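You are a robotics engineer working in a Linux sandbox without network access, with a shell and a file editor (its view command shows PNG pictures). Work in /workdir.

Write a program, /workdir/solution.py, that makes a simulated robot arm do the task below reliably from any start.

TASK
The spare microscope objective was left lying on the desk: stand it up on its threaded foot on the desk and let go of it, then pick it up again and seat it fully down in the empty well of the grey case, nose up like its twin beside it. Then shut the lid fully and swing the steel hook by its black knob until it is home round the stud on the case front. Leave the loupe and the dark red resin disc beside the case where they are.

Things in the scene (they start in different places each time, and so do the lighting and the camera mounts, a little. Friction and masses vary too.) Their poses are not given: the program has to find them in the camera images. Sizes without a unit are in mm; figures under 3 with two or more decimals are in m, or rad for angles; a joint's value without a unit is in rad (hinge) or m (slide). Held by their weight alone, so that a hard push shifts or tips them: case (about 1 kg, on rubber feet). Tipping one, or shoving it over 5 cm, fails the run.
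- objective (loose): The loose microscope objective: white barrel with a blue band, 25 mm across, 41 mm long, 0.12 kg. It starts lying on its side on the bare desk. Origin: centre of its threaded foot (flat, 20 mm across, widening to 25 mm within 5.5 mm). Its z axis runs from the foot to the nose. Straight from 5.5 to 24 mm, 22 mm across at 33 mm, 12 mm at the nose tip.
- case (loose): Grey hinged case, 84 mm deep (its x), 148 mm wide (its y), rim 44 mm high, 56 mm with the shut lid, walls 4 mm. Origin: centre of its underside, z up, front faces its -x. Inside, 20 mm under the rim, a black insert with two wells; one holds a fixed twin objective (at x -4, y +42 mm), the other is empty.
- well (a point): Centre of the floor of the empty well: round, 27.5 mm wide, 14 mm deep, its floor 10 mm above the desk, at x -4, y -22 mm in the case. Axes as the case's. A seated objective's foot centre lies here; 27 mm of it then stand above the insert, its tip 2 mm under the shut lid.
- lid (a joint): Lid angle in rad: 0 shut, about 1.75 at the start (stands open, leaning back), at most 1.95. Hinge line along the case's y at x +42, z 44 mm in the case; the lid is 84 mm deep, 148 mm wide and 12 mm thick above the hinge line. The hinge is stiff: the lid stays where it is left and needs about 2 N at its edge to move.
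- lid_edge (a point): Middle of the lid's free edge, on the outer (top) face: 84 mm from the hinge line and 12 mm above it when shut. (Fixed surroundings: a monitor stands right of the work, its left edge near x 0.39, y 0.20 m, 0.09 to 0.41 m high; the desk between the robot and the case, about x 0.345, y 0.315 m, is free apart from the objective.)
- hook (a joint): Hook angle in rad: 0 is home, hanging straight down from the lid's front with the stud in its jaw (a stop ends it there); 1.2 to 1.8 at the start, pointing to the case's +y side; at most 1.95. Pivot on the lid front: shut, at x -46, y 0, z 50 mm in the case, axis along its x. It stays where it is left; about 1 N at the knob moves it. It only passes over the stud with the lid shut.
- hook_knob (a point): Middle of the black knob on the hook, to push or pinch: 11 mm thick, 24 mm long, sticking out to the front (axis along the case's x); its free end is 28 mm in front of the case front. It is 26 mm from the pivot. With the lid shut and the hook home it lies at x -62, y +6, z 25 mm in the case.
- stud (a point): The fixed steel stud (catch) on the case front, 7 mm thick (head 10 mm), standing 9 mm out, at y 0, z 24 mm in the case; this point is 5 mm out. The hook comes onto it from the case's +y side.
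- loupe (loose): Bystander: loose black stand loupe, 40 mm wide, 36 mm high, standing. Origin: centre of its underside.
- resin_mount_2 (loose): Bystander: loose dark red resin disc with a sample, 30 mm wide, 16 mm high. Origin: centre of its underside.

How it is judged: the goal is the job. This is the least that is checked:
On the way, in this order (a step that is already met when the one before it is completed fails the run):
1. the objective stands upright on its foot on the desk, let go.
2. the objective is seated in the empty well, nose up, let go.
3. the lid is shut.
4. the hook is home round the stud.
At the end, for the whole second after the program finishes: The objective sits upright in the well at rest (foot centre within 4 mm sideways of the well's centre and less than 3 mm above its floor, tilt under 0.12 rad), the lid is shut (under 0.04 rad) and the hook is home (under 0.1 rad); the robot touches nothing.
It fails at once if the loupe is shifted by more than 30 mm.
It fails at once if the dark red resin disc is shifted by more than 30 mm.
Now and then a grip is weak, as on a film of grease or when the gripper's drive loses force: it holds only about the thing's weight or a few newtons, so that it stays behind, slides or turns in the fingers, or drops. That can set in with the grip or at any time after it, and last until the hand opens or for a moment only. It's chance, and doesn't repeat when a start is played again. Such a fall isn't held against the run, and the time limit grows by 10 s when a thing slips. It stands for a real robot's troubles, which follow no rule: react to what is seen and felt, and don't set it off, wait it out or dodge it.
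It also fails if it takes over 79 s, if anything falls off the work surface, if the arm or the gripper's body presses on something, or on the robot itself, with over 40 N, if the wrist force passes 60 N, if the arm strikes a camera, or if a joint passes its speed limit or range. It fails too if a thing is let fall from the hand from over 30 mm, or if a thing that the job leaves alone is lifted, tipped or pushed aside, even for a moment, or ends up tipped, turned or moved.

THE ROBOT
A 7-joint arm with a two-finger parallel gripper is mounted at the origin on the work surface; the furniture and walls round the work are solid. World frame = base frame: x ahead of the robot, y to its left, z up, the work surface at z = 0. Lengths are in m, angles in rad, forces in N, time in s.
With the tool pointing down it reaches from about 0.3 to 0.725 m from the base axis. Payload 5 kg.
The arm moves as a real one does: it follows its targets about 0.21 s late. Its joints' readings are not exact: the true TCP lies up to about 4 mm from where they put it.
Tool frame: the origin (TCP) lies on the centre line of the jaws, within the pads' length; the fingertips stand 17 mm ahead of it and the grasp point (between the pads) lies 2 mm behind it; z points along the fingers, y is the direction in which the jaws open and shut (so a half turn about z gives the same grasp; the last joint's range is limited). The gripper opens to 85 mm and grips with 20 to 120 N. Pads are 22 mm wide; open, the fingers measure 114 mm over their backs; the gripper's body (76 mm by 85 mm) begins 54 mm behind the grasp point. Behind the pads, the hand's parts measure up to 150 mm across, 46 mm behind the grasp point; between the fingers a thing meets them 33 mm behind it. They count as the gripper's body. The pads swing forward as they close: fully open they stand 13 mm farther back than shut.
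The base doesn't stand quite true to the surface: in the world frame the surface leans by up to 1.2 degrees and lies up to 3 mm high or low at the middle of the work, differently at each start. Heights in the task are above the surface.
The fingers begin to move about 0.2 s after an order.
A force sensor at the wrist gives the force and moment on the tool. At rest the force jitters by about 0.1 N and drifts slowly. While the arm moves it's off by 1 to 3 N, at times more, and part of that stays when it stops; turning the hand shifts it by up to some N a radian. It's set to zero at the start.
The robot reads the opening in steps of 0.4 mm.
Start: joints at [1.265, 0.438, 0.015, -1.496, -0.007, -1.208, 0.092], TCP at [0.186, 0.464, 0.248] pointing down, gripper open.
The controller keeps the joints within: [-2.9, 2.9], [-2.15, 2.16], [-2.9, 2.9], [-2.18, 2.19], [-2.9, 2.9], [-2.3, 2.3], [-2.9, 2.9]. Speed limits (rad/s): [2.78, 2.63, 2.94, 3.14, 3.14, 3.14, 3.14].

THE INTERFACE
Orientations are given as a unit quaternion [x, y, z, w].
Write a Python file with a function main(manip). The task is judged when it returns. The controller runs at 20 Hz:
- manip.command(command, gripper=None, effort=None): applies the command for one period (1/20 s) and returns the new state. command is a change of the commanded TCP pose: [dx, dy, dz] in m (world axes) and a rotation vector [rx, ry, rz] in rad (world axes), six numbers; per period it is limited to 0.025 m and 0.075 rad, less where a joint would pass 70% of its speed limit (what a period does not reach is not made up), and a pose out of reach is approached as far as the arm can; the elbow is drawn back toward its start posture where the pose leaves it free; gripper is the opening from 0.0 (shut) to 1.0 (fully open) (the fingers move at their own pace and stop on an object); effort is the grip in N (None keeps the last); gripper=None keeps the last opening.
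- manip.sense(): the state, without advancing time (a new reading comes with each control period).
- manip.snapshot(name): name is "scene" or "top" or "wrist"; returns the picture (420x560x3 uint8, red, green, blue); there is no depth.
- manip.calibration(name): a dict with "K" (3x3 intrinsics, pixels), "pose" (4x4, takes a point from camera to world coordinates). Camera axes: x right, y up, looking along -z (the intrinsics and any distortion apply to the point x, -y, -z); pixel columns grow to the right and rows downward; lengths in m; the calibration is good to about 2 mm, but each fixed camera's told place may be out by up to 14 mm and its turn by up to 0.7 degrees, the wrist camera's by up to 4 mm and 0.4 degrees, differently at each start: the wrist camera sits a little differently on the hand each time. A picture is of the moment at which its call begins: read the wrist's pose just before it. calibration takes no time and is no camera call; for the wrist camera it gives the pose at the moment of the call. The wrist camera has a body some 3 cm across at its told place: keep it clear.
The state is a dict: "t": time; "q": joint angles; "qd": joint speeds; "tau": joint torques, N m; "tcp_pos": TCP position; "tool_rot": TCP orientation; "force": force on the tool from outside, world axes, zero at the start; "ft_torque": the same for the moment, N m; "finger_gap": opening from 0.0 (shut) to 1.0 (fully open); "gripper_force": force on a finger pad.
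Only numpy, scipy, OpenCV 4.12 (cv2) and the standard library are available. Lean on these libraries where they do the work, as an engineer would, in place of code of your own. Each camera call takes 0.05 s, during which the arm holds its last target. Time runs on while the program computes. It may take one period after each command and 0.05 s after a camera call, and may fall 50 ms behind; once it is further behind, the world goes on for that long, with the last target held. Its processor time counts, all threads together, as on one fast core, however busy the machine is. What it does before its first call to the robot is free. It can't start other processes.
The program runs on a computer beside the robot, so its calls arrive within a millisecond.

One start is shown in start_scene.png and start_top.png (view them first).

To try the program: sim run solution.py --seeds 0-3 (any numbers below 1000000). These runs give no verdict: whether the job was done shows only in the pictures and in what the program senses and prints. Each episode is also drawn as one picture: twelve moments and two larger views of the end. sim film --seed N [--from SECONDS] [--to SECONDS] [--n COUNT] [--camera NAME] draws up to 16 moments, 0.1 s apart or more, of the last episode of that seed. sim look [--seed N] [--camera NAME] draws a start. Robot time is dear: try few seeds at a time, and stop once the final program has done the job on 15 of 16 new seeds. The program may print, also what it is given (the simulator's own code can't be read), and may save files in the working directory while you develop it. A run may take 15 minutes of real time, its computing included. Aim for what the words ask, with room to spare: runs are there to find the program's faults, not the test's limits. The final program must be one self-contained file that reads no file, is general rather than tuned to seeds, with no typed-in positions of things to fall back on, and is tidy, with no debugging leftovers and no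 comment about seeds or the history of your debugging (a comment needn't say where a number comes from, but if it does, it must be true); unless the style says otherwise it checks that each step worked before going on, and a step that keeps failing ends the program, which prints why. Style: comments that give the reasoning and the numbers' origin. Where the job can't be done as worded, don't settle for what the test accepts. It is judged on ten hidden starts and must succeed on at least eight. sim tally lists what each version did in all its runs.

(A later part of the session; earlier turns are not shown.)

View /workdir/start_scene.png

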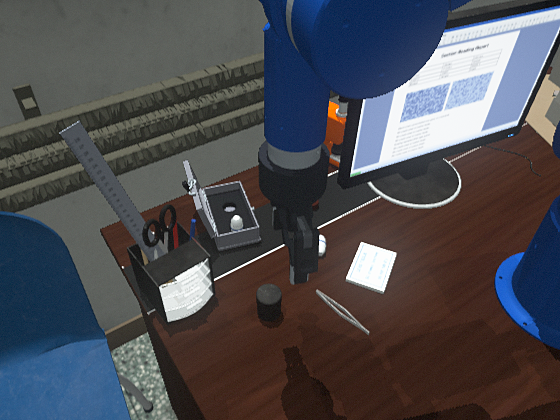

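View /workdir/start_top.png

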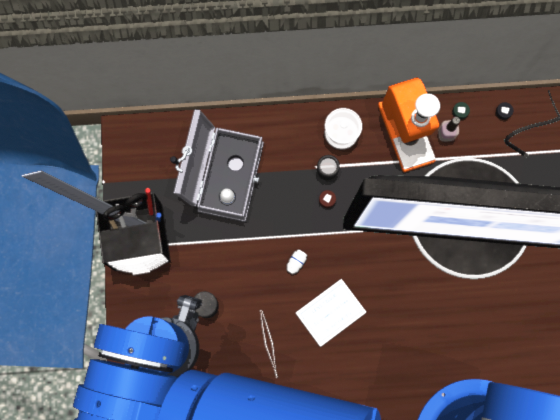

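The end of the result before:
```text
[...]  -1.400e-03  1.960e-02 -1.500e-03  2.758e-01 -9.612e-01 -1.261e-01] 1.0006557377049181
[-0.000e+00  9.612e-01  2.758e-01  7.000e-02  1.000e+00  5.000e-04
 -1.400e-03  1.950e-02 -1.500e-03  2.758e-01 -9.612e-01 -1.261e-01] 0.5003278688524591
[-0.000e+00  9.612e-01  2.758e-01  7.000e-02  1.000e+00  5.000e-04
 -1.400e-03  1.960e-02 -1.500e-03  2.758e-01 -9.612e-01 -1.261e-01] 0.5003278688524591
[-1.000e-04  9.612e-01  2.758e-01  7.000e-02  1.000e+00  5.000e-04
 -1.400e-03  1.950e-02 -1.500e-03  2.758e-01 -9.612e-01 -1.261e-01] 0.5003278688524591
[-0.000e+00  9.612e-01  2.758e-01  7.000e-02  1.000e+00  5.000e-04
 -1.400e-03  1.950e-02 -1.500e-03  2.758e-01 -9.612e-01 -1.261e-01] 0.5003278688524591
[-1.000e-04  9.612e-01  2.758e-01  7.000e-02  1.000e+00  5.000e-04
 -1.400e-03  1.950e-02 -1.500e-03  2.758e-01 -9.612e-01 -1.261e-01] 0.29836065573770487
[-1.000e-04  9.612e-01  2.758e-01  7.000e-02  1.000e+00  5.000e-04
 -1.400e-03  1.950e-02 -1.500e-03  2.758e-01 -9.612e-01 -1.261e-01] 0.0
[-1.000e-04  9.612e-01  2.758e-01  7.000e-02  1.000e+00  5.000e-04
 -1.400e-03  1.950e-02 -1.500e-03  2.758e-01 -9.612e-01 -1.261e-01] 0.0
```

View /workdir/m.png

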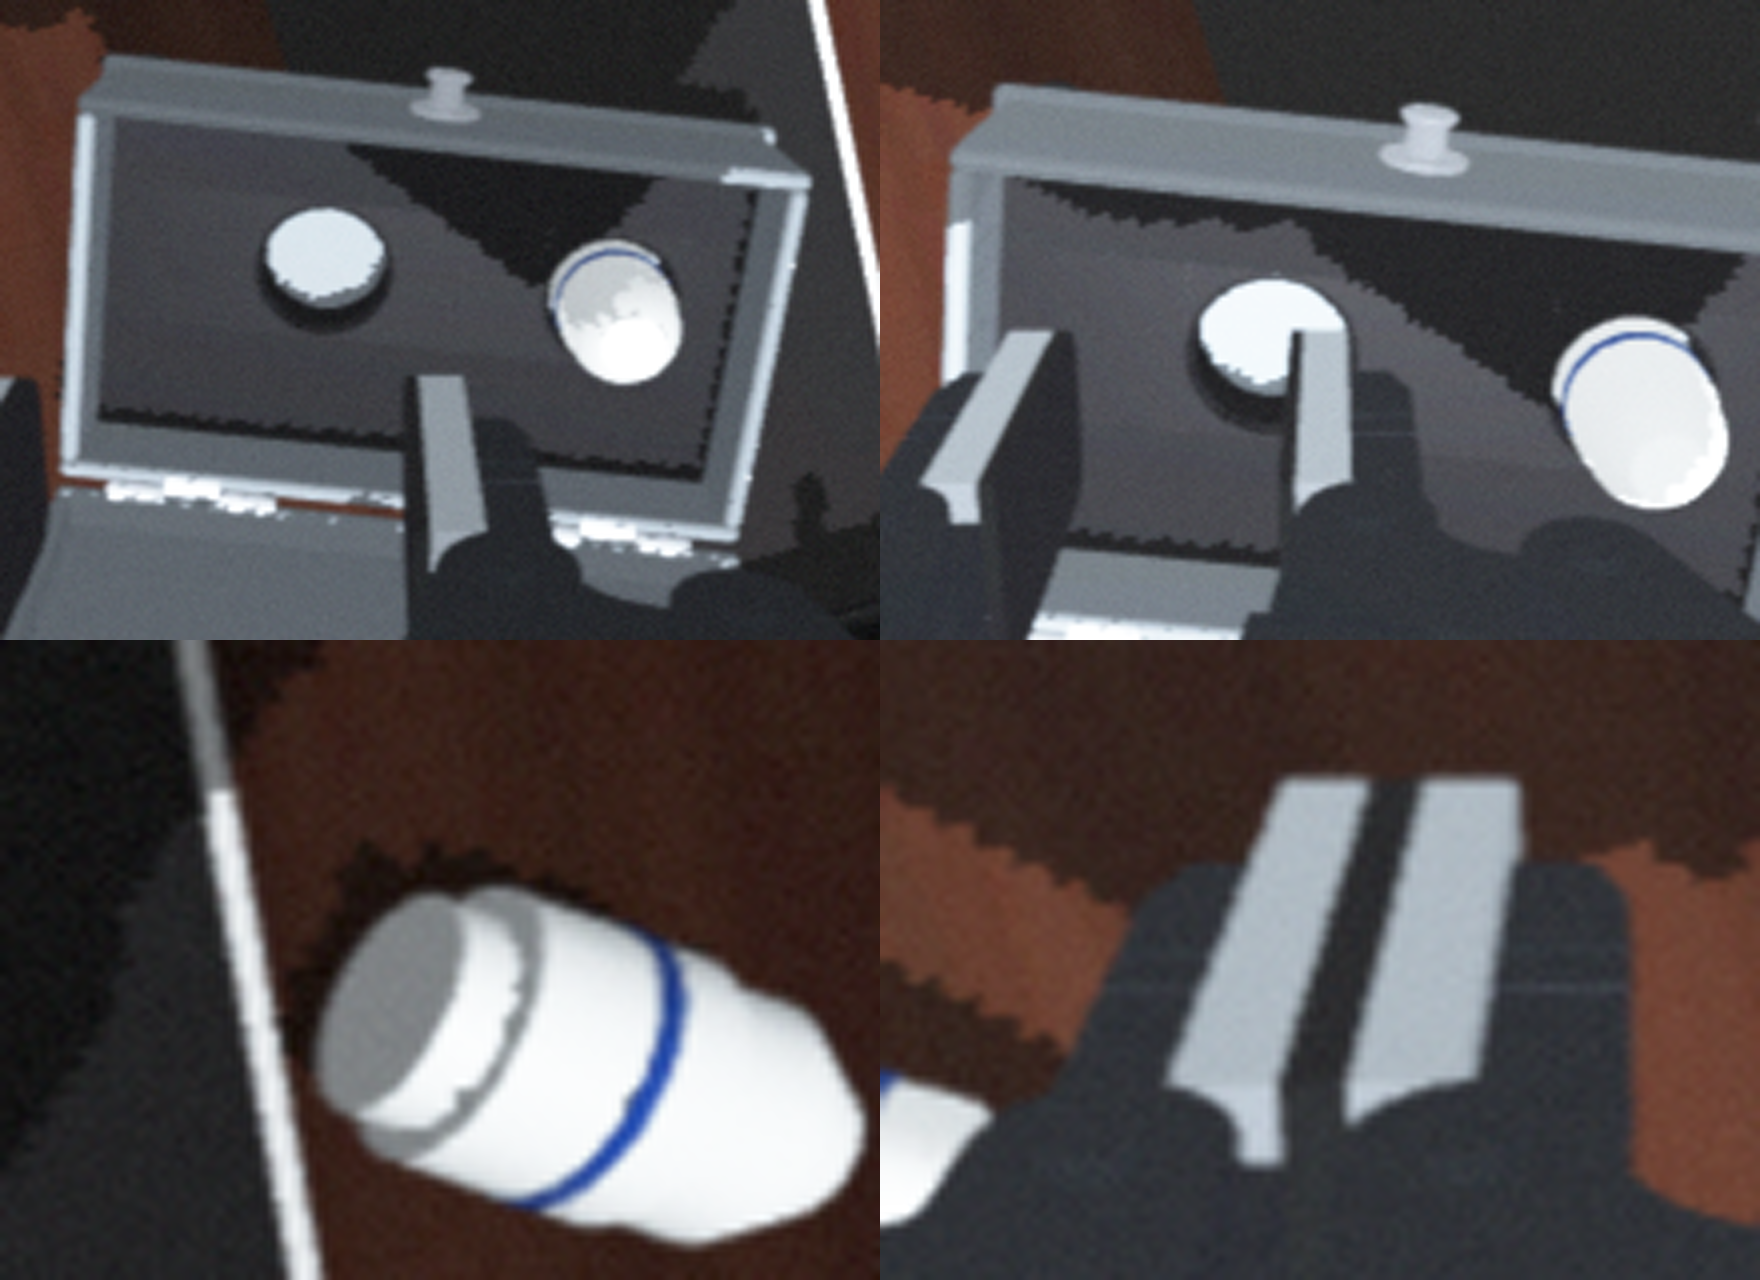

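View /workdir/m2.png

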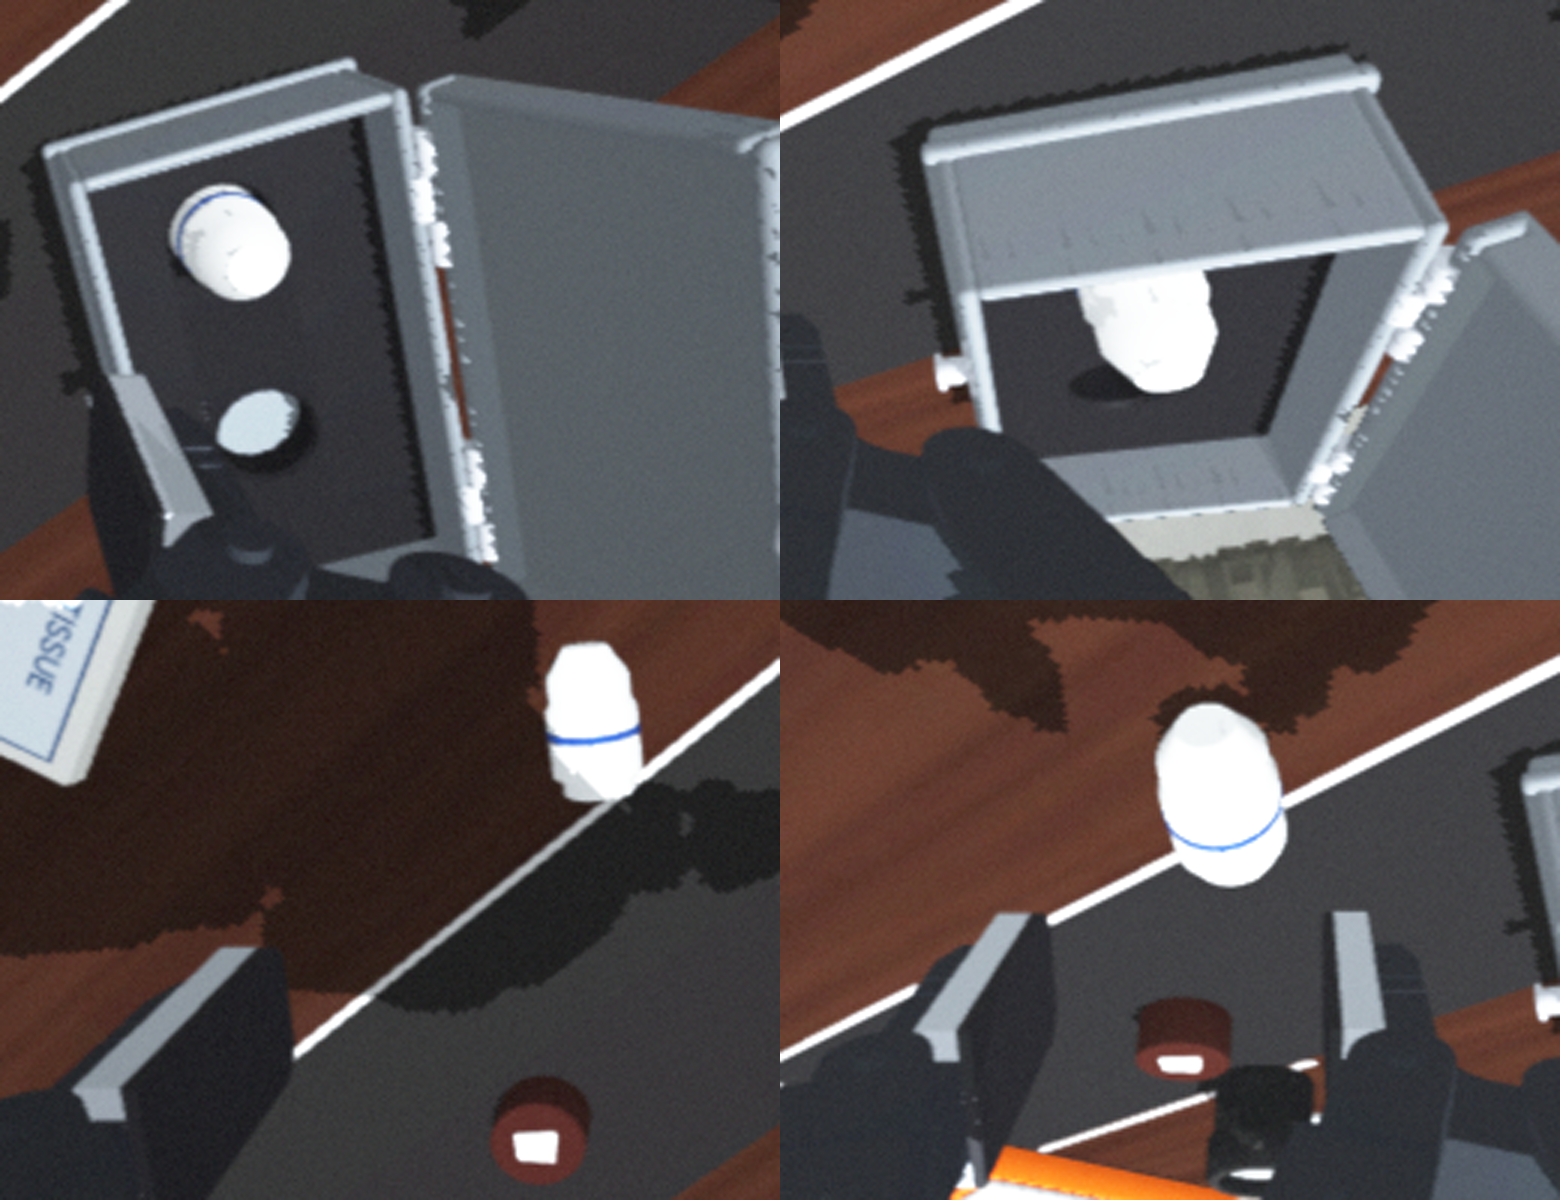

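```bash
cd /workdir; cat > vis.py <<'E'
import cv2
import numpy as np
from scipy.optimize import least_squares
from scipy.spatial.transform import Rotation

MM = 1e-3
UP = np.array([0.0, 0.0, 1.0])

def frame(position=(0, 0, 0), rotvec=(0, 0, 0)):
    T = np.eye(4)
    T[:3, :3] = cv2.Rodrigues(np.array(rotvec, float))[0]
    T[:3, 3] = position
    return T

def apply(T, points):
    return np.asarray(points) @ T[:3, :3].T + T[:3, 3]

def box(x, y, z):
    return np.array([(a, b, c) for a in x for b in y for c in z]) * MM

def lathe(*profile):
    a = np.linspace(0, 2 * np.pi, 36, endpoint=False)
    return np.vstack([np.c_[r * np.cos(a), r * np.sin(a), np.full_like(a, z)] for z, r in profile]) * MM

OBJECTIVE = [lathe((0, 10), (5.5, 10)), lathe((5.5, 12.5), (24, 12.5)), lathe((24, 11), (33, 11), (41, 6))]
WELL = np.array([-4, -22, 10]) * MM
TWIN = np.array([-4, 42, 10]) * MM

def tip_reach(gap):
    return (17 - 57.2 + np.sqrt(57.5 ** 2 - (gap / MM / 2 - 5.5) ** 2)) * MM

def hand_parts(gap):
    g, tip = gap / MM / 2, tip_reach(gap) / MM
    parts = [box((-38, 38), (-43, 43), (-150, -56))]
    for s in (-1, 1):
        parts += [box((-11, 11), (s * g, s * (g + 8)), (tip - 38, tip)),
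                  np.vstack([box((-14, 14), (s * g, s * (g + 15)), (tip - 38, tip - 18)), box((-14, 14), (s * g, s * (g + 33)), (tip - 56, tip - 46))]),
                  np.vstack([box((-20, 20), (s * g, s * (g + 15)), (tip - 50, tip - 38)), box((-20, 20), (s * 5, s * 22), (-90, -80))]),
                  np.vstack([box((-14, 14), (s * g, s * (g + 33)), (tip - 56, tip - 46)), box((-14, 14), (s * 30, s * 69), (-95, -75))])]
    return parts

class View:
    def __init__(self, image, K, pose):
        self.image, self.K = image, np.array(K)
        self.blue = cv2.GaussianBlur(image[..., 2].astype(np.float32), (0, 0), 0.6)
        self.hidden = np.zeros(image.shape[:2], np.uint8)
        self.place(pose)

    def place(self, pose):
        self.pose = np.array(pose)
        self.P = self.K @ np.diag([1.0, -1.0, -1.0]) @ np.linalg.inv(self.pose)[:3]

    def project(self, points):
        h = np.asarray(points) @ self.P[:, :3].T + self.P[:, 3]
        return h[..., :2] / np.maximum(h[..., 2:], 0.01)

    def hide(self, parts):
        for part in parts:
            cv2.fillConvexPoly(self.hidden, cv2.convexHull(self.project(part).round().astype(np.int32)), 1)

    def sees(self, uv):
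        return sample(self.hidden, uv, 1) == 0

def sample(image, uv, outside=0):
    uv = np.atleast_2d(uv).astype(np.float32)
    out = cv2.remap(image, uv.reshape(len(uv), -1, 2), None, cv2.INTER_LINEAR, borderValue=outside)
    return out.reshape(uv.shape[:-1])

class Outline:
    def __init__(self, view, T, solid, spacing=3.0):
        uv = view.project(apply(T, solid))
        order = cv2.convexHull(uv.astype(np.float32), returnPoints=False).ravel()
        self.corners = uv[order]
        side = np.roll(self.corners, -1, 0) - self.corners
        length = np.linalg.norm(side, axis=1) + 1e-9
        self.sides = np.c_[side[:, 1], -side[:, 0]] / length[:, None]
        run = np.r_[0, np.cumsum(length)]
        at = np.arange(spacing / 2, run[-1], max(spacing, run[-1] / 200))
        i = np.searchsorted(run, at) - 1
        share = ((at - run[i]) / length[i])[:, None]
        self.points = solid[order][i] * (1 - share) + solid[np.roll(order, -1)][i] * share
        self.normals = self.sides[i]
        self.uv = view.project(apply(T, self.points))

    def distance(self, uv):
        return (uv @ self.sides.T - (self.corners * self.sides).sum(1)).max(1)

def visible(outline, sign=1, behind=(), within=()):
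    keep = np.ones(len(outline.uv), bool)
    for other in behind:
        keep &= other.distance(outline.uv) > 1
    for other in within:
        keep &= other.distance(outline.uv) < -1
    return np.c_[outline.points, sign * outline.normals][keep]

def silhouette(view, T, solids):
    outlines = [Outline(view, T, solid) for solid in solids]
    return np.vstack([visible(o, behind=[p for p in outlines if p is not o]) for o in outlines]), outlines

def objective_edges(view, T):
    return silhouette(view, T, OBJECTIVE)[0]

CI=[38,70,44,24,38,70]
def case_edges(view, T):
    rim = Outline(view, T, box((-CI[0], CI[0]), (-CI[1], CI[1]), [CI[2]]),5)
    insert = Outline(view, T, box((-CI[4], CI[4]), (-CI[5], CI[5]), [CI[3]]),5)
    mouth, floor = (Outline(view, T, lathe((z, 13.75)) + WELL) for z in (14, 0))
    twin = [Outline(view, T, solid + TWIN) for solid in (lathe((14, 12.5), (24, 12.5)), OBJECTIVE[2])]
    return np.vstack([visible(rim, -1, twin, [insert]), visible(insert, -1, twin, [rim]),
                      visible(mouth, 1, twin, [floor, rim]), visible(floor, 1, twin, [mouth, rim]),
                      visible(twin[0], 1, twin[1:], [rim, insert]), visible(twin[1], 1, twin[:1], [rim, insert])])

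def find_edges(view, uv, normals, reach):
    offsets = np.arange(-reach - 1.5, reach + 1.6, 0.5)
    profile = sample(view.blue, uv[:, None] + offsets[:, None] * normals[:, None])
    drop = profile[:, :-2] - profile[:, 2:]
    contrast = (profile[:, :-6] - profile[:, 6:]) / (profile[:, :-6] + profile[:, 6:] + 20)
    before, here, after = drop[:, 1:-3], drop[:, 2:-2], drop[:, 3:-1]
    offsets = offsets[3:-3]
    score = np.where((here >= before) & (here > after), contrast, 0) * np.exp(-0.5 * (offsets / reach) ** 2)
    best = np.arange(len(uv)), score.argmax(1)
    bend = np.minimum(before[best] - 2 * here[best] + after[best], -1e-6)
    offset = offsets[best[1]] + 0.25 * np.clip((before[best] - after[best]) / bend, -1, 1)
    return offset, score[best] > 0.1

def fit(view, pose_of, edges_of, start, spread, reaches=(8, 4, 2, 2), dbg=None):
    start, spread = np.array(start, float), np.array(spread, float)
    x = np.zeros(len(start))
    for reach in reaches:
        T = pose_of(start + x * spread)
        edges = edges_of(view, T)
        uv = view.project(apply(T, edges[:, :3]))
        seen = view.sees(uv) if len(uv) else np.zeros(0, bool)
        if seen.sum() < 12:
            return start, 0.0
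        edges, uv = edges[seen], uv[seen]
        offset, found = find_edges(view, uv, edges[:, 3:], reach)
        points, normals = edges[found, :3], edges[found, 3:]
        target = (uv[found] * normals).sum(1) + offset[found]

        def misfit(x):
            return (view.project(apply(pose_of(start + x * spread), points)) * normals).sum(1) - target

        def cost(x):
            r = misfit(x) / (reach / 4)
            return np.r_[np.sign(r) * np.sqrt(np.log1p(r * r)), x]

        x = least_squares(cost, x, method="lm", max_nfev=12 * (len(x) + 1), xtol=1e-3, ftol=1e-3).x
    if dbg is not None: dbg.update(uv=view.project(apply(pose_of(start + x * spread), points)),r=misfit(x),n=normals,p=points,miss=uv[~found])
    return start + x * spread, (np.abs(misfit(x)) < 0.8).sum() / len(edges)

def draw(view,d,f=5,size=(150,110)):
    c=d['uv'].mean(0);x0=int(np.clip(c[0]-size[0]/2,0,560-size[0]));y0=int(np.clip(c[1]-size[1]/2,0,420-size[1]))
    im=cv2.resize(view.image[y0:y0+size[1],x0:x0+size[0],::-1],None,fx=f,fy=f,interpolation=cv2.INTER_CUBIC)
    for p,r in zip(d['uv'],d['r']): cv2.circle(im,tuple((((p-[x0,y0])+.5)*f).astype(int)),2,(0,255,0) if abs(r)<.4 else (0,255,255) if abs(r)<.8 else (0,0,255),-1)
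    for p in d['miss']: cv2.circle(im,tuple((((p-[x0,y0])+.5)*f).astype(int)),2,(255,0,255),-1)
    return im
E
cat > t1.py <<'E'
from vis import *
import pickle,time
np.set_printoptions(precision=2,suppress=True,linewidth=150)
log,sh,top,c=pickle.load(open('d/p1.pkl','rb'))
def tool(s): return frame(s['tcp_pos'],Rotation.from_quat(s['tool_rot']).as_rotvec())
ims=[];sh_=[]
for s,cal,im,_ in sh:
    v=View(im,cal['K'],np.linalg.inv(tool(s))@cal['pose']);gap=s['finger_gap']*.085
    g,tip=gap*500,tip_reach(gap)*1e3
    def edges(view,T):
        e=np.vstack([visible(Outline(view,T,box([11],(k*(g+1.4),k*(g+7)),(tip-30,tip)),1.5)) for k in(-1,1)])
        return e[e[:,2]>(tip-26)*MM]
    d={};x,q=fit(v,frame,edges,[0,0,0],[.003]*3,(12,6,3,2),d)
    side=np.abs(d['n'][:,1])<.9; inner=np.abs(d['p'][:,1])<(g+2)*MM
    print(gap*1e3,x*1e3,q,[np.median(d['r'][side&(inner==i)&(d['p'][:,1]*k>0)]).round(2) for k in(-1,1) for i in (1,0)])
    ims.append(draw(v,d,2,(330,110)))
cv2.imwrite('m.png',np.vstack([np.hstack(ims[i*3:i*3+3]) for i in range(3)]))
E
python3 t1.py
```

View /workdir/m.png

```text
85.05573770491804 [-2.32  1.11 -5.54] 0.8905109489051095 [np.float64(0.65), np.float64(0.26), np.float64(0.7), np.float64(0.34)]
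85.05573770491804 [-2.29  1.09 -5.86] 0.8759124087591241 [np.float64(0.56), np.float64(0.28), np.float64(0.77), np.float64(0.35)]
42.52786885245902 [-2.51  0.95 -5.16] 0.9611650485436893 [np.float64(0.53), np.float64(0.24), np.float64(0.62), np.float64(0.32)]
42.52786885245902 [-2.48  0.95 -5.28] 0.9611650485436893 [np.float64(0.46), np.float64(0.27), np.float64(0.61), np.float64(0.32)]
42.52786885245902 [-2.52  0.95 -5.15] 0.9514563106796117 [np.float64(0.54), np.float64(0.24), np.float64(0.65), np.float64(0.32)]
42.52786885245902 [-2.55  0.93 -5.09] 0.941747572815534 [np.float64(0.55), np.float64(0.3), np.float64(0.66), np.float64(0.32)]
25.360655737704917 [-2.69  0.88 -0.56] 0.5591397849462365 [np.float64(0.72), np.float64(0.22), np.float64(0.77), np.float64(0.37)]
0.0 [-0.51  1.62  2.77] 0.38095238095238093 [np.float64(0.45), np.float64(1.05), np.float64(-0.07), np.float64(-0.29)]
0.0 [-2.62  1.05 -4.81] 0.8958333333333334 [np.float64(0.65), np.float64(0.21), np.float64(-0.1), np.float64(-0.69)]
```

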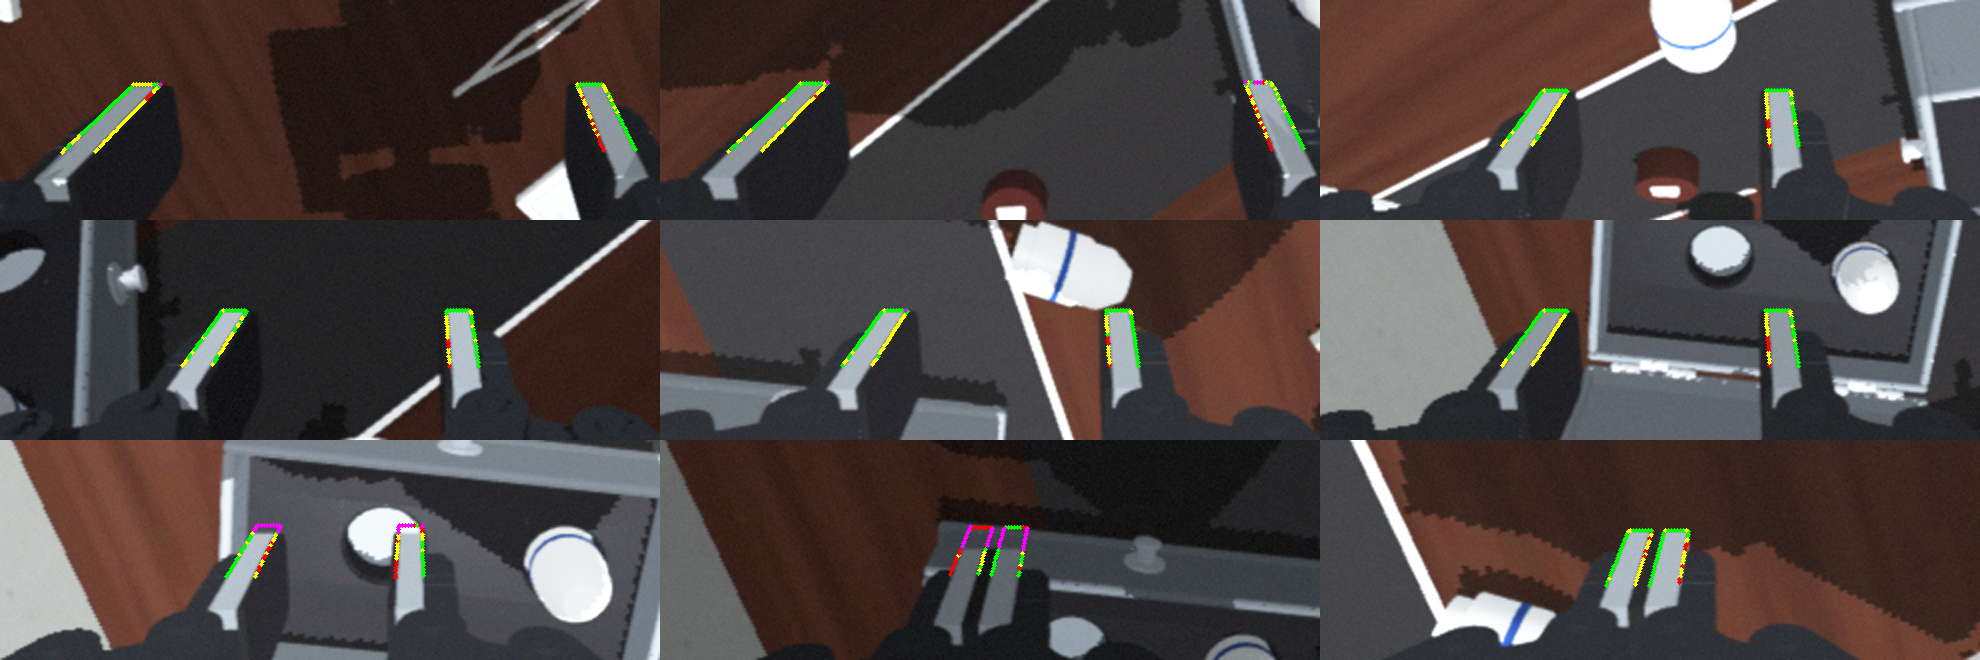

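```bash
cd /workdir; cat > t2.py <<'E'
from vis import *
import pickle,time
np.set_printoptions(precision=2,suppress=True,linewidth=150)
log,sh,top,c=pickle.load(open('d/p1.pkl','rb'))
def tool(s): return frame(s['tcp_pos'],Rotation.from_quat(s['tool_rot']).as_rotvec())
def cp(x): return frame(x[:3],(x[4],x[5],0))@frame(rotvec=(0,0,x[3]))
def op(x): return frame(x[:3],(0,0,x[3]))@frame(rotvec=(0,np.pi/2,0))@frame((0,0,-.02))
ims=[];ims2=[]
for off in ([0,0,0],[-2.4,1,-5.4]):
  print(off)
  for i,(s,cal,im,_) in enumerate(sh):
    T=tool(s);v=View(im,cal['K'],T@frame(-np.array(off)*MM)@np.linalg.inv(T)@cal['pose']);gap=s['finger_gap']*.085
    v.hide([apply(T,p) for p in hand_parts(gap)])
    if i in(0,1,2,3,5,6,7):
        t=time.time();d={};x,q=fit(v,cp,case_edges,[.483,.380,0,1.13,0,0],[.01,.01,.005,.1,.01,.01],(20,12,8,4,2,2),d)
        print(i,'case',x*1e3,round(q,2),round(time.time()-t,3))
        if off[0] and i in (1,2,5,6): ims.append(draw(v,d,3,(280,200)))
    if i in(0,1,2,4,5,6,7):
        t=time.time();d={};x,q=fit(v,op,objective_edges,[.355,.319,0.0125,2.45],[.01,.01,.01,.2],(16,8,4,2,2),d)
        print(i,'   obj',x*1e3,round(q,2),round(time.time()-t,3),np.median(d['r']).round(2))
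        if off[0] and i in (1,2,4,7): ims2.append(draw(v,d,5,(84,84)))
cv2.imwrite('m.png',np.vstack([np.hstack(ims[:2]),np.hstack(ims[2:]),np.hstack(ims2)]))
E
python3 t2.py
```

View /workdir/m.png

```text
[0, 0, 0]
0 case [ 477.38  382.76    3.85 1161.09    4.85   14.59] 0.71 0.066
0    obj [ 351.59  323.36   17.2  2519.94] 0.94 0.046 -0.0
1 case [ 481.89  384.81    4.19 1163.75   -5.61   15.65] 0.78 0.084
1    obj [ 355.78  326.41   18.08 2516.31] 0.96 0.06 -0.07
2 case [ 476.35  386.23    8.81 1154.4    -0.13    6.47] 0.99 0.097
2    obj [ 354.49  328.07   19.68 2515.26] 0.96 0.06 -0.06
3 case [ 478.98  388.27    5.18 1166.96    8.51  -16.57] 0.83 0.101
4    obj [ 354.43  328.02   19.   2523.62] 0.84 0.06 -0.03
5 case [ 482.54  386.08   11.1  1161.72  -23.31   -2.53] 0.72 0.066
5    obj [ 355.5   330.73   18.47 2522.82] 1.0 0.048 -0.02
6 case [ 481.11  389.73    2.81 1163.88   -2.35    2.11] 0.88 0.066
6    obj [ 355.49  330.52   17.88 2519.38] 1.0 0.051 -0.01
7 case [ 481.18  390.62    1.92 1167.64    0.14    0.41] 1.0 0.075
7    obj [ 354.88  330.69   15.82 2520.73] 0.98 0.063 -0.01
[-2.4, 1, -5.4]
0 case [ 476.7   385.87   -0.76 1162.25    8.25   16.31] 0.76 0.094
0    obj [ 351.47  326.1    12.06 2520.96] 0.94 0.052 0.0
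1 case [ 479.58  385.58   -1.31 1163.72   -5.72   13.56] 0.75 0.083
1    obj [ 353.29  327.19   12.66 2516.63] 0.96 0.056 -0.04
2 case [ 476.64  384.81    2.93 1153.22    1.89    5.81] 0.95 0.082
2    obj [ 354.64  326.66   13.93 2515.32] 0.96 0.038 -0.06
3 case [ 483.47  385.28    4.61 1167.3     8.18  -14.97] 0.83 0.067
4    obj [ 354.8   325.56   12.97 2525.31] 0.86 0.032 -0.05
5 case [ 482.65  383.24    5.73 1161.53  -26.74    2.48] 0.78 0.055
5    obj [ 355.77  328.13   13.1  2522.68] 1.0 0.031 0.01
6 case [ 481.56  387.36   -2.51 1163.17    3.64    0.16] 0.77 0.061
6    obj [ 355.73  327.9    12.53 2519.34] 1.0 0.034 -0.01
7 case [ 483.  380.    0. 1130.    0.    0.] 0.0 0.035
7    obj [ 355.19  328.06   10.5  2520.72] 0.98 0.033 -0.0
```

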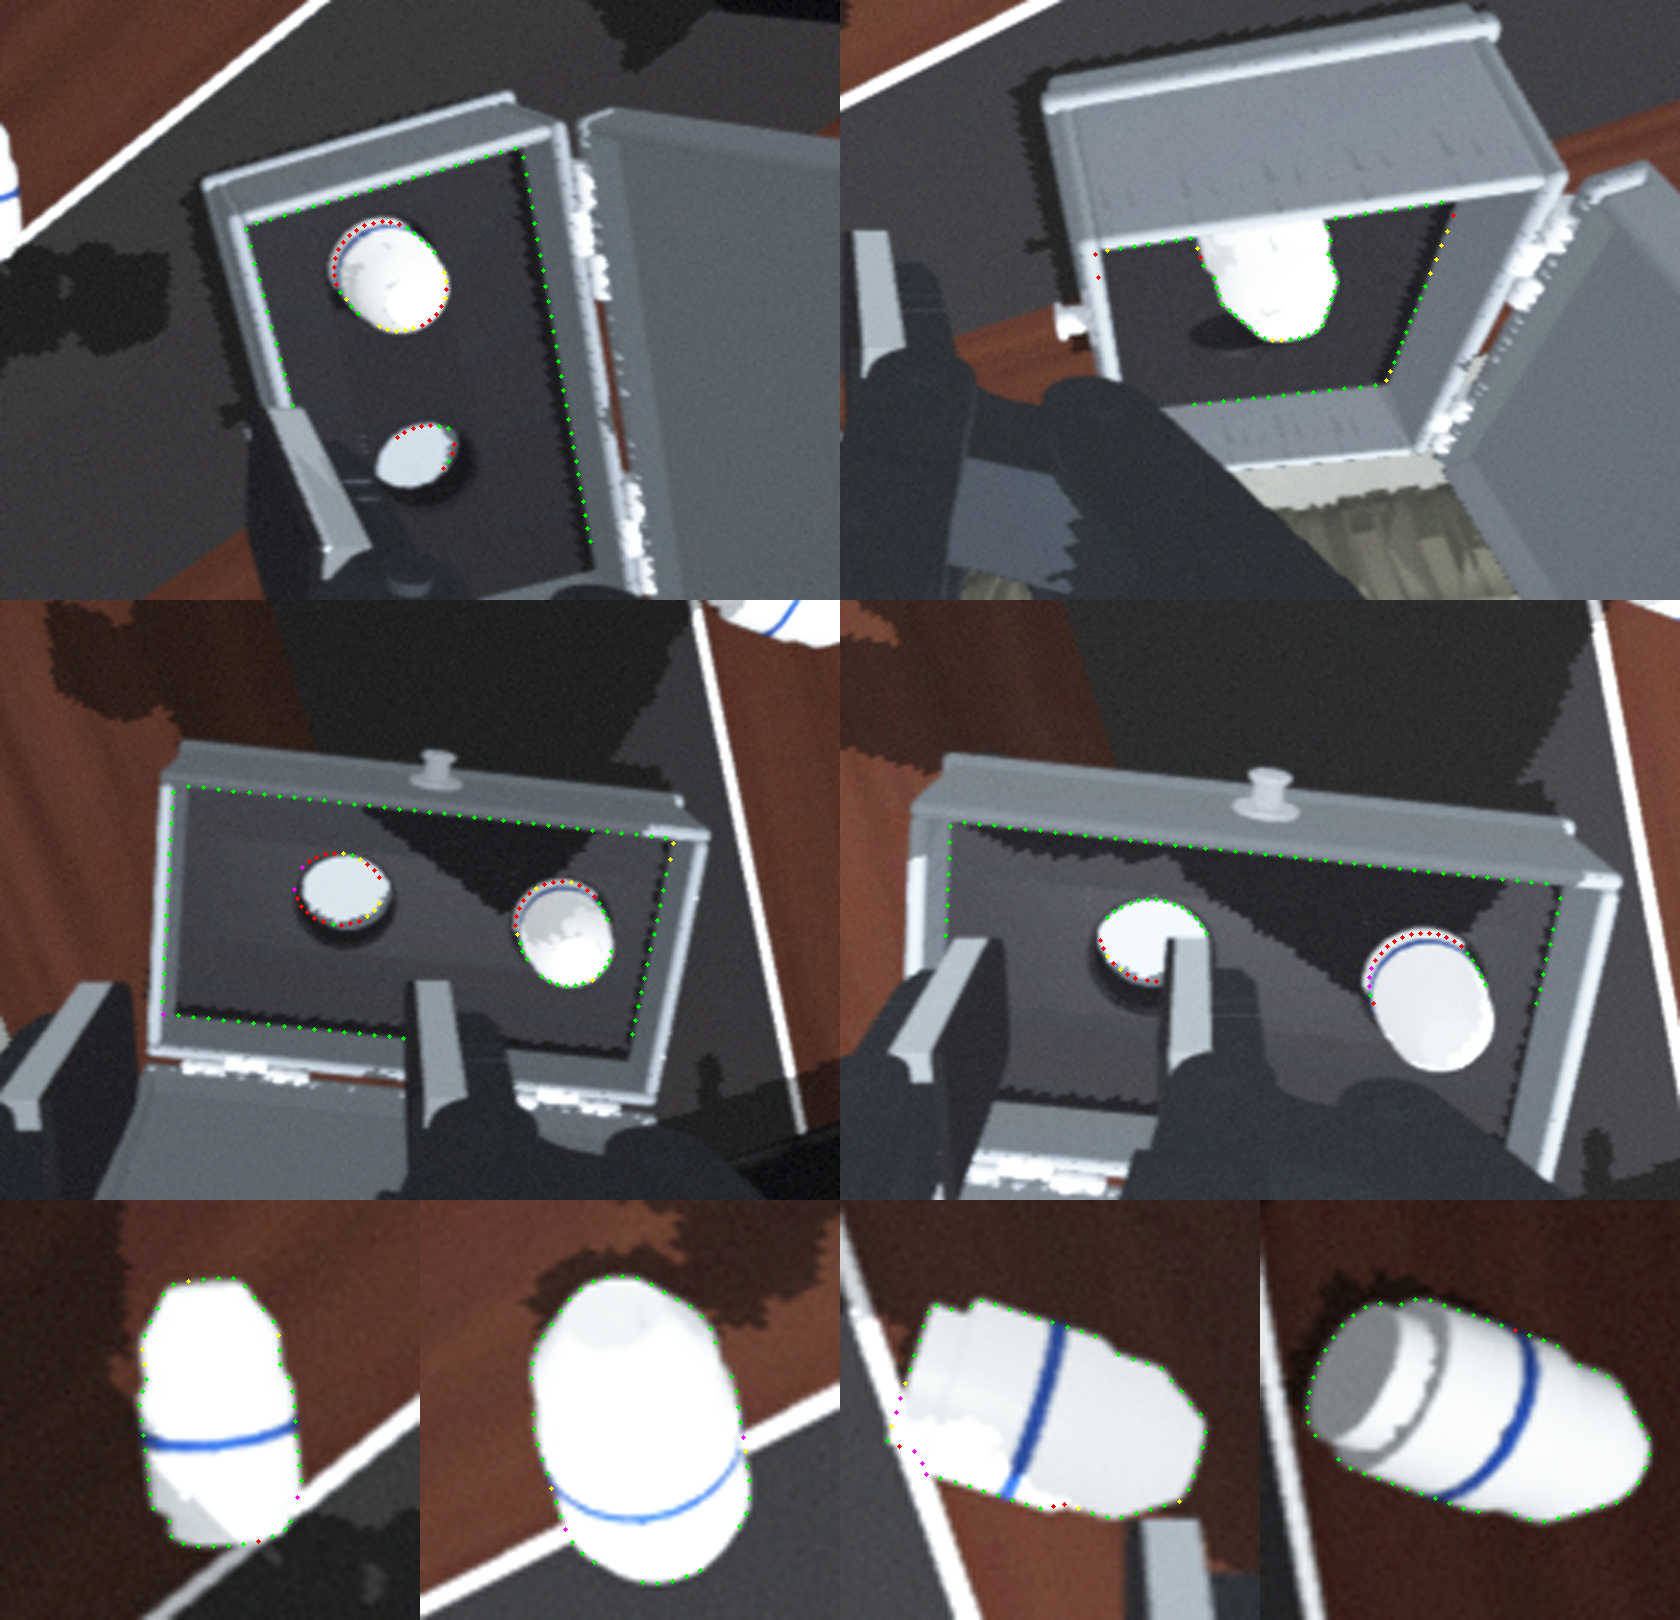

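```bash
cd /workdir; cat > t3.py <<'E'
from vis import *
import vis,pickle,time
np.set_printoptions(precision=2,suppress=True,linewidth=150)
log,sh,top,c=pickle.load(open('d/p1.pkl','rb'))
def tool(s): return frame(s['tcp_pos'],Rotation.from_quat(s['tool_rot']).as_rotvec())
def cp(x): return frame(x[:3],(x[4],x[5],0))@frame(rotvec=(0,0,x[3]))
off=[-2.4,1,-5.4];V=[]
for i in (0,1,2,3,5,6):
    s,cal,im,_=sh[i]
    T=tool(s);v=View(im,cal['K'],T@frame(-np.array(off)*MM)@np.linalg.inv(T)@cal['pose']);gap=s['finger_gap']*.085
    v.hide([apply(T,p) for p in hand_parts(gap)]);V.append(v)
def groups(view,T,S):
    rim = Outline(view, T, box((-38-S[0], 38+S[0]), (-70-S[0], 70+S[0]), [44+S[1]]),5)
    insert = Outline(view, T, box((-38-S[2], 38+S[2]), (-70-S[2], 70+S[2]), [24+S[3]]),5)
    mouth, floor = (Outline(view, T, lathe((z, 13.75)) + WELL) for z in (14, 0))
    twin = [Outline(view, T, solid + TWIN) for solid in OBJECTIVE[1:]]
    b=visible(twin[0], 1, twin[1:], [rim, insert]);b=b[b[:,2]>.024]
    return [visible(rim, -1, twin, [insert]), visible(insert, -1, twin, [rim]),visible(mouth, 1, twin, [floor, rim]),b, visible(twin[1], 1, twin[:1], [rim, insert])]
X=[fit(v,cp,lambda v,T:np.vstack(groups(v,T,[0]*4)),[.480,.385,0,1.16,0,0],[.01,.01,.005,.1,.003,.003],(12,8,4,2,2))[0] for v in V]
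S=np.zeros(4)
for reach in (4,3,3,2,2):
    M=[]
    for v,x in zip(V,X):
        T=cp(x);G=groups(v,T,S);e=np.vstack(G);g=np.concatenate([[k]*len(a) for k,a in enumerate(G)])
        uv=v.project(apply(T,e[:,:3]));o,f=find_edges(v,uv,e[:,3:],reach);f&=v.sees(uv)
        M.append((e[f],g[f],(uv*e[:,3:]).sum(1)[f]+o[f]))
    def res(p,sp=False):
        out=[]
        for k,(v,(e,g,t)) in enumerate(zip(V,M)):
            P=e[:,:3].copy();dS=(p[:4]-S)*MM
            for j in(0,1):
                m=g==j;lim=np.array([38,70])*MM+S[2*j]*MM-1e-6
                P[m,:2]+=(np.abs(P[m,:2])>lim)*np.sign(P[m,:2])*dS[2*j];P[m,2]+=dS[2*j+1]
            out.append((v.project(apply(cp(np.r_[p[6+4*k:10+4*k],p[4:6]]),P))*e[:,3:]).sum(1)-t)
        return out if sp else np.concatenate(out)
    f=least_squares(res,np.r_[S,X[0][4:],np.ravel([x[:4] for x in X])],loss='cauchy',f_scale=.5,x_scale='jac')
    S=f.x[:4].copy();X=[np.r_[f.x[6+4*k:10+4*k],f.x[4:6]] for k in range(len(V))]
    print(S,f.x[4:6]*1e3,np.std(f.fun),np.median(np.abs(f.fun)))
print(np.array(X)*1e3)
E
python3 t3.py
```

```text
[-0.69 -0.8  -0.15 -0.94] [ 2.3  -0.82] 0.4725017746254838 0.1583572070819912
[-0.63 -0.84 -0.21 -0.87] [ 1.59 -0.24] 0.4808785879660388 0.1412864439465693
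[-0.67 -0.86 -0.27 -0.75] [2.48 0.28] 0.4838978497594566 0.14733249980093888
[-0.66 -0.85 -0.2  -0.9 ] [ 2.17 -0.47] 0.42845435419173844 0.1475047940972587
[-0.67 -0.84 -0.26 -0.82] [ 2.14 -0.07] 0.4299505755138903 0.13350091952105458
[[ 476.38  386.25    2.41 1165.15    2.14   -0.07]
 [ 478.98  385.51    1.26 1160.01    2.14   -0.07]
 [ 479.2   384.6     2.51 1159.62    2.14   -0.07]
 [ 476.85  384.04   10.96 1168.77    2.14   -0.07]
 [ 482.9   383.87    6.89 1161.84    2.14   -0.07]
 [ 481.2   386.51   -0.95 1162.87    2.14   -0.07]]
```

```bash
cd /workdir; python3 - <<'E'
s=open('t3.py').read()
s=s.replace("    b=visible(","    outer=visible(Outline(view, T, box((-42-S[4], 42+S[4]), (-74-S[4], 74+S[4]), [0,44+S[5]]),5));outer=outer[(outer[:,2]>(43.9+S[5])*MM)&(outer[:,0]<.038)]\n    b=visible(")
s=s.replace("visible(mouth, 1,","outer,visible(mouth, 1,")
s=s.replace("X=[fit(v,cp,lambda v,T:np.vstack(groups(v,T,[0]*4)),[.480,.385,0,1.16,0,0],[.01,.01,.005,.1,.003,.003],(12,8,4,2,2))[0] for v in V]",
"F=[[fit(v,cp,lambda v,T:np.vstack(groups(v,T,[-.6,-.8,0,0,0,-.8])),[.480,.385,z,1.16,0,0],[.01,.01,.003,.1,.003,.003],(8,4,2,2)) for z in (-.004,0,.004)] for v in V]\nfor f in F: print([(round(a[0][2]*1e3,1),round(a[1],2)) for a in f])\nX=[max(f,key=lambda a:a[1])[0] for f in F]")
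s=s.replace("S=np.zeros(4)","S=np.array([-.6,-.8,0,0,0,-.8])").replace("p[:4]-S","p[:6]-S").replace("j in(0,1)","j in(0,1,2)").replace("np.array([38,70])*MM","np.array([38+4*(j==2),70+4*(j==2)])*MM")
s=s.replace("6+4*k:10+4*k","8+4*k:12+4*k").replace("p[4:6]","p[6:8]").replace("f.x[4:6]","f.x[6:8]").replace("f.x[:4]","f.x[:6]")
s+="""
ims=[]
for v,x in zip(V,X):
    d={};print(fit(v,cp,lambda v,T:np.vstack(groups(v,T,S)),x,[.01,.01,.003,.1,.01,.01],(2,2),d)[0]*1e3);ims.append(draw(v,d,3,(240,200)))
cv2.imwrite('m.png',np.vstack([np.hstack(ims[:3]),np.hstack(ims[3:])]))
"""
open('t3.py','w').write(s)
E
python3 t3.py
```

View /workdir/m.png

```text
[(np.float64(-3.9), np.float64(0.81)), (np.float64(-2.6), np.float64(0.87)), (np.float64(-1.5), np.float64(0.87))]
[(np.float64(-1.1), np.float64(0.82)), (np.float64(-0.7), np.float64(0.84)), (np.float64(-0.3), np.float64(0.85))]
[(np.float64(1.8), np.float64(0.88)), (np.float64(1.9), np.float64(0.88)), (np.float64(2.0), np.float64(0.89))]
[(np.float64(-3.8), np.float64(0.23)), (np.float64(5.6), np.float64(0.96)), (np.float64(5.9), np.float64(0.95))]
[(np.float64(-2.2), np.float64(0.93)), (np.float64(-2.1), np.float64(0.92)), (np.float64(-2.1), np.float64(0.93))]
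[(np.float64(-2.6), np.float64(0.98)), (np.float64(-2.6), np.float64(0.98)), (np.float64(-2.6), np.float64(0.97))]
[-0.28 -1.22 -0.92  1.07 -0.99 -0.45] [10.43  9.15] 0.31631422374709633 0.1620777888204188
[-0.05 -0.56 -0.7   0.6  -0.89 -0.84] [8.84 7.22] 0.3400600955395272 0.16171480702098506
[ 0.12 -0.15 -0.47  0.08 -0.6  -1.33] [7.1  5.12] 0.35622181355966726 0.16580245478914435
[ 0.02 -0.35 -0.53  0.27 -0.62 -1.26] [7.86 5.69] 0.3270589080825845 0.15164403225548995
[ 0.11 -0.16 -0.48  0.08 -0.51 -1.6 ] [6.55 5.01] 0.330202921974732 0.16159016997195863
[[ 476.33  386.32    1.95 1163.      6.55    5.01]
 [ 480.55  386.12   -2.08 1163.16    6.55    5.01]
 [ 476.91  385.1     2.92 1158.36    6.55    5.01]
 [ 478.32  384.69    9.57 1165.09    6.55    5.01]
 [ 481.7   387.33   -0.33 1164.28    6.55    5.01]
 [ 481.39  387.06   -0.89 1164.37    6.55    5.01]]
[ 474.65  386.92    1.68 1161.27   10.77   27.92]
[ 479.63  385.92   -0.99 1163.73   -0.02   14.97]
[ 476.16  385.17    3.23 1157.48    5.27    6.29]
[ 479.97  384.87    7.9  1164.7     3.19   -5.73]
[ 481.86  387.74   -0.42 1163.49   15.05    1.76]
[ 481.29  386.85   -0.98 1164.56    1.86    6.88]
```

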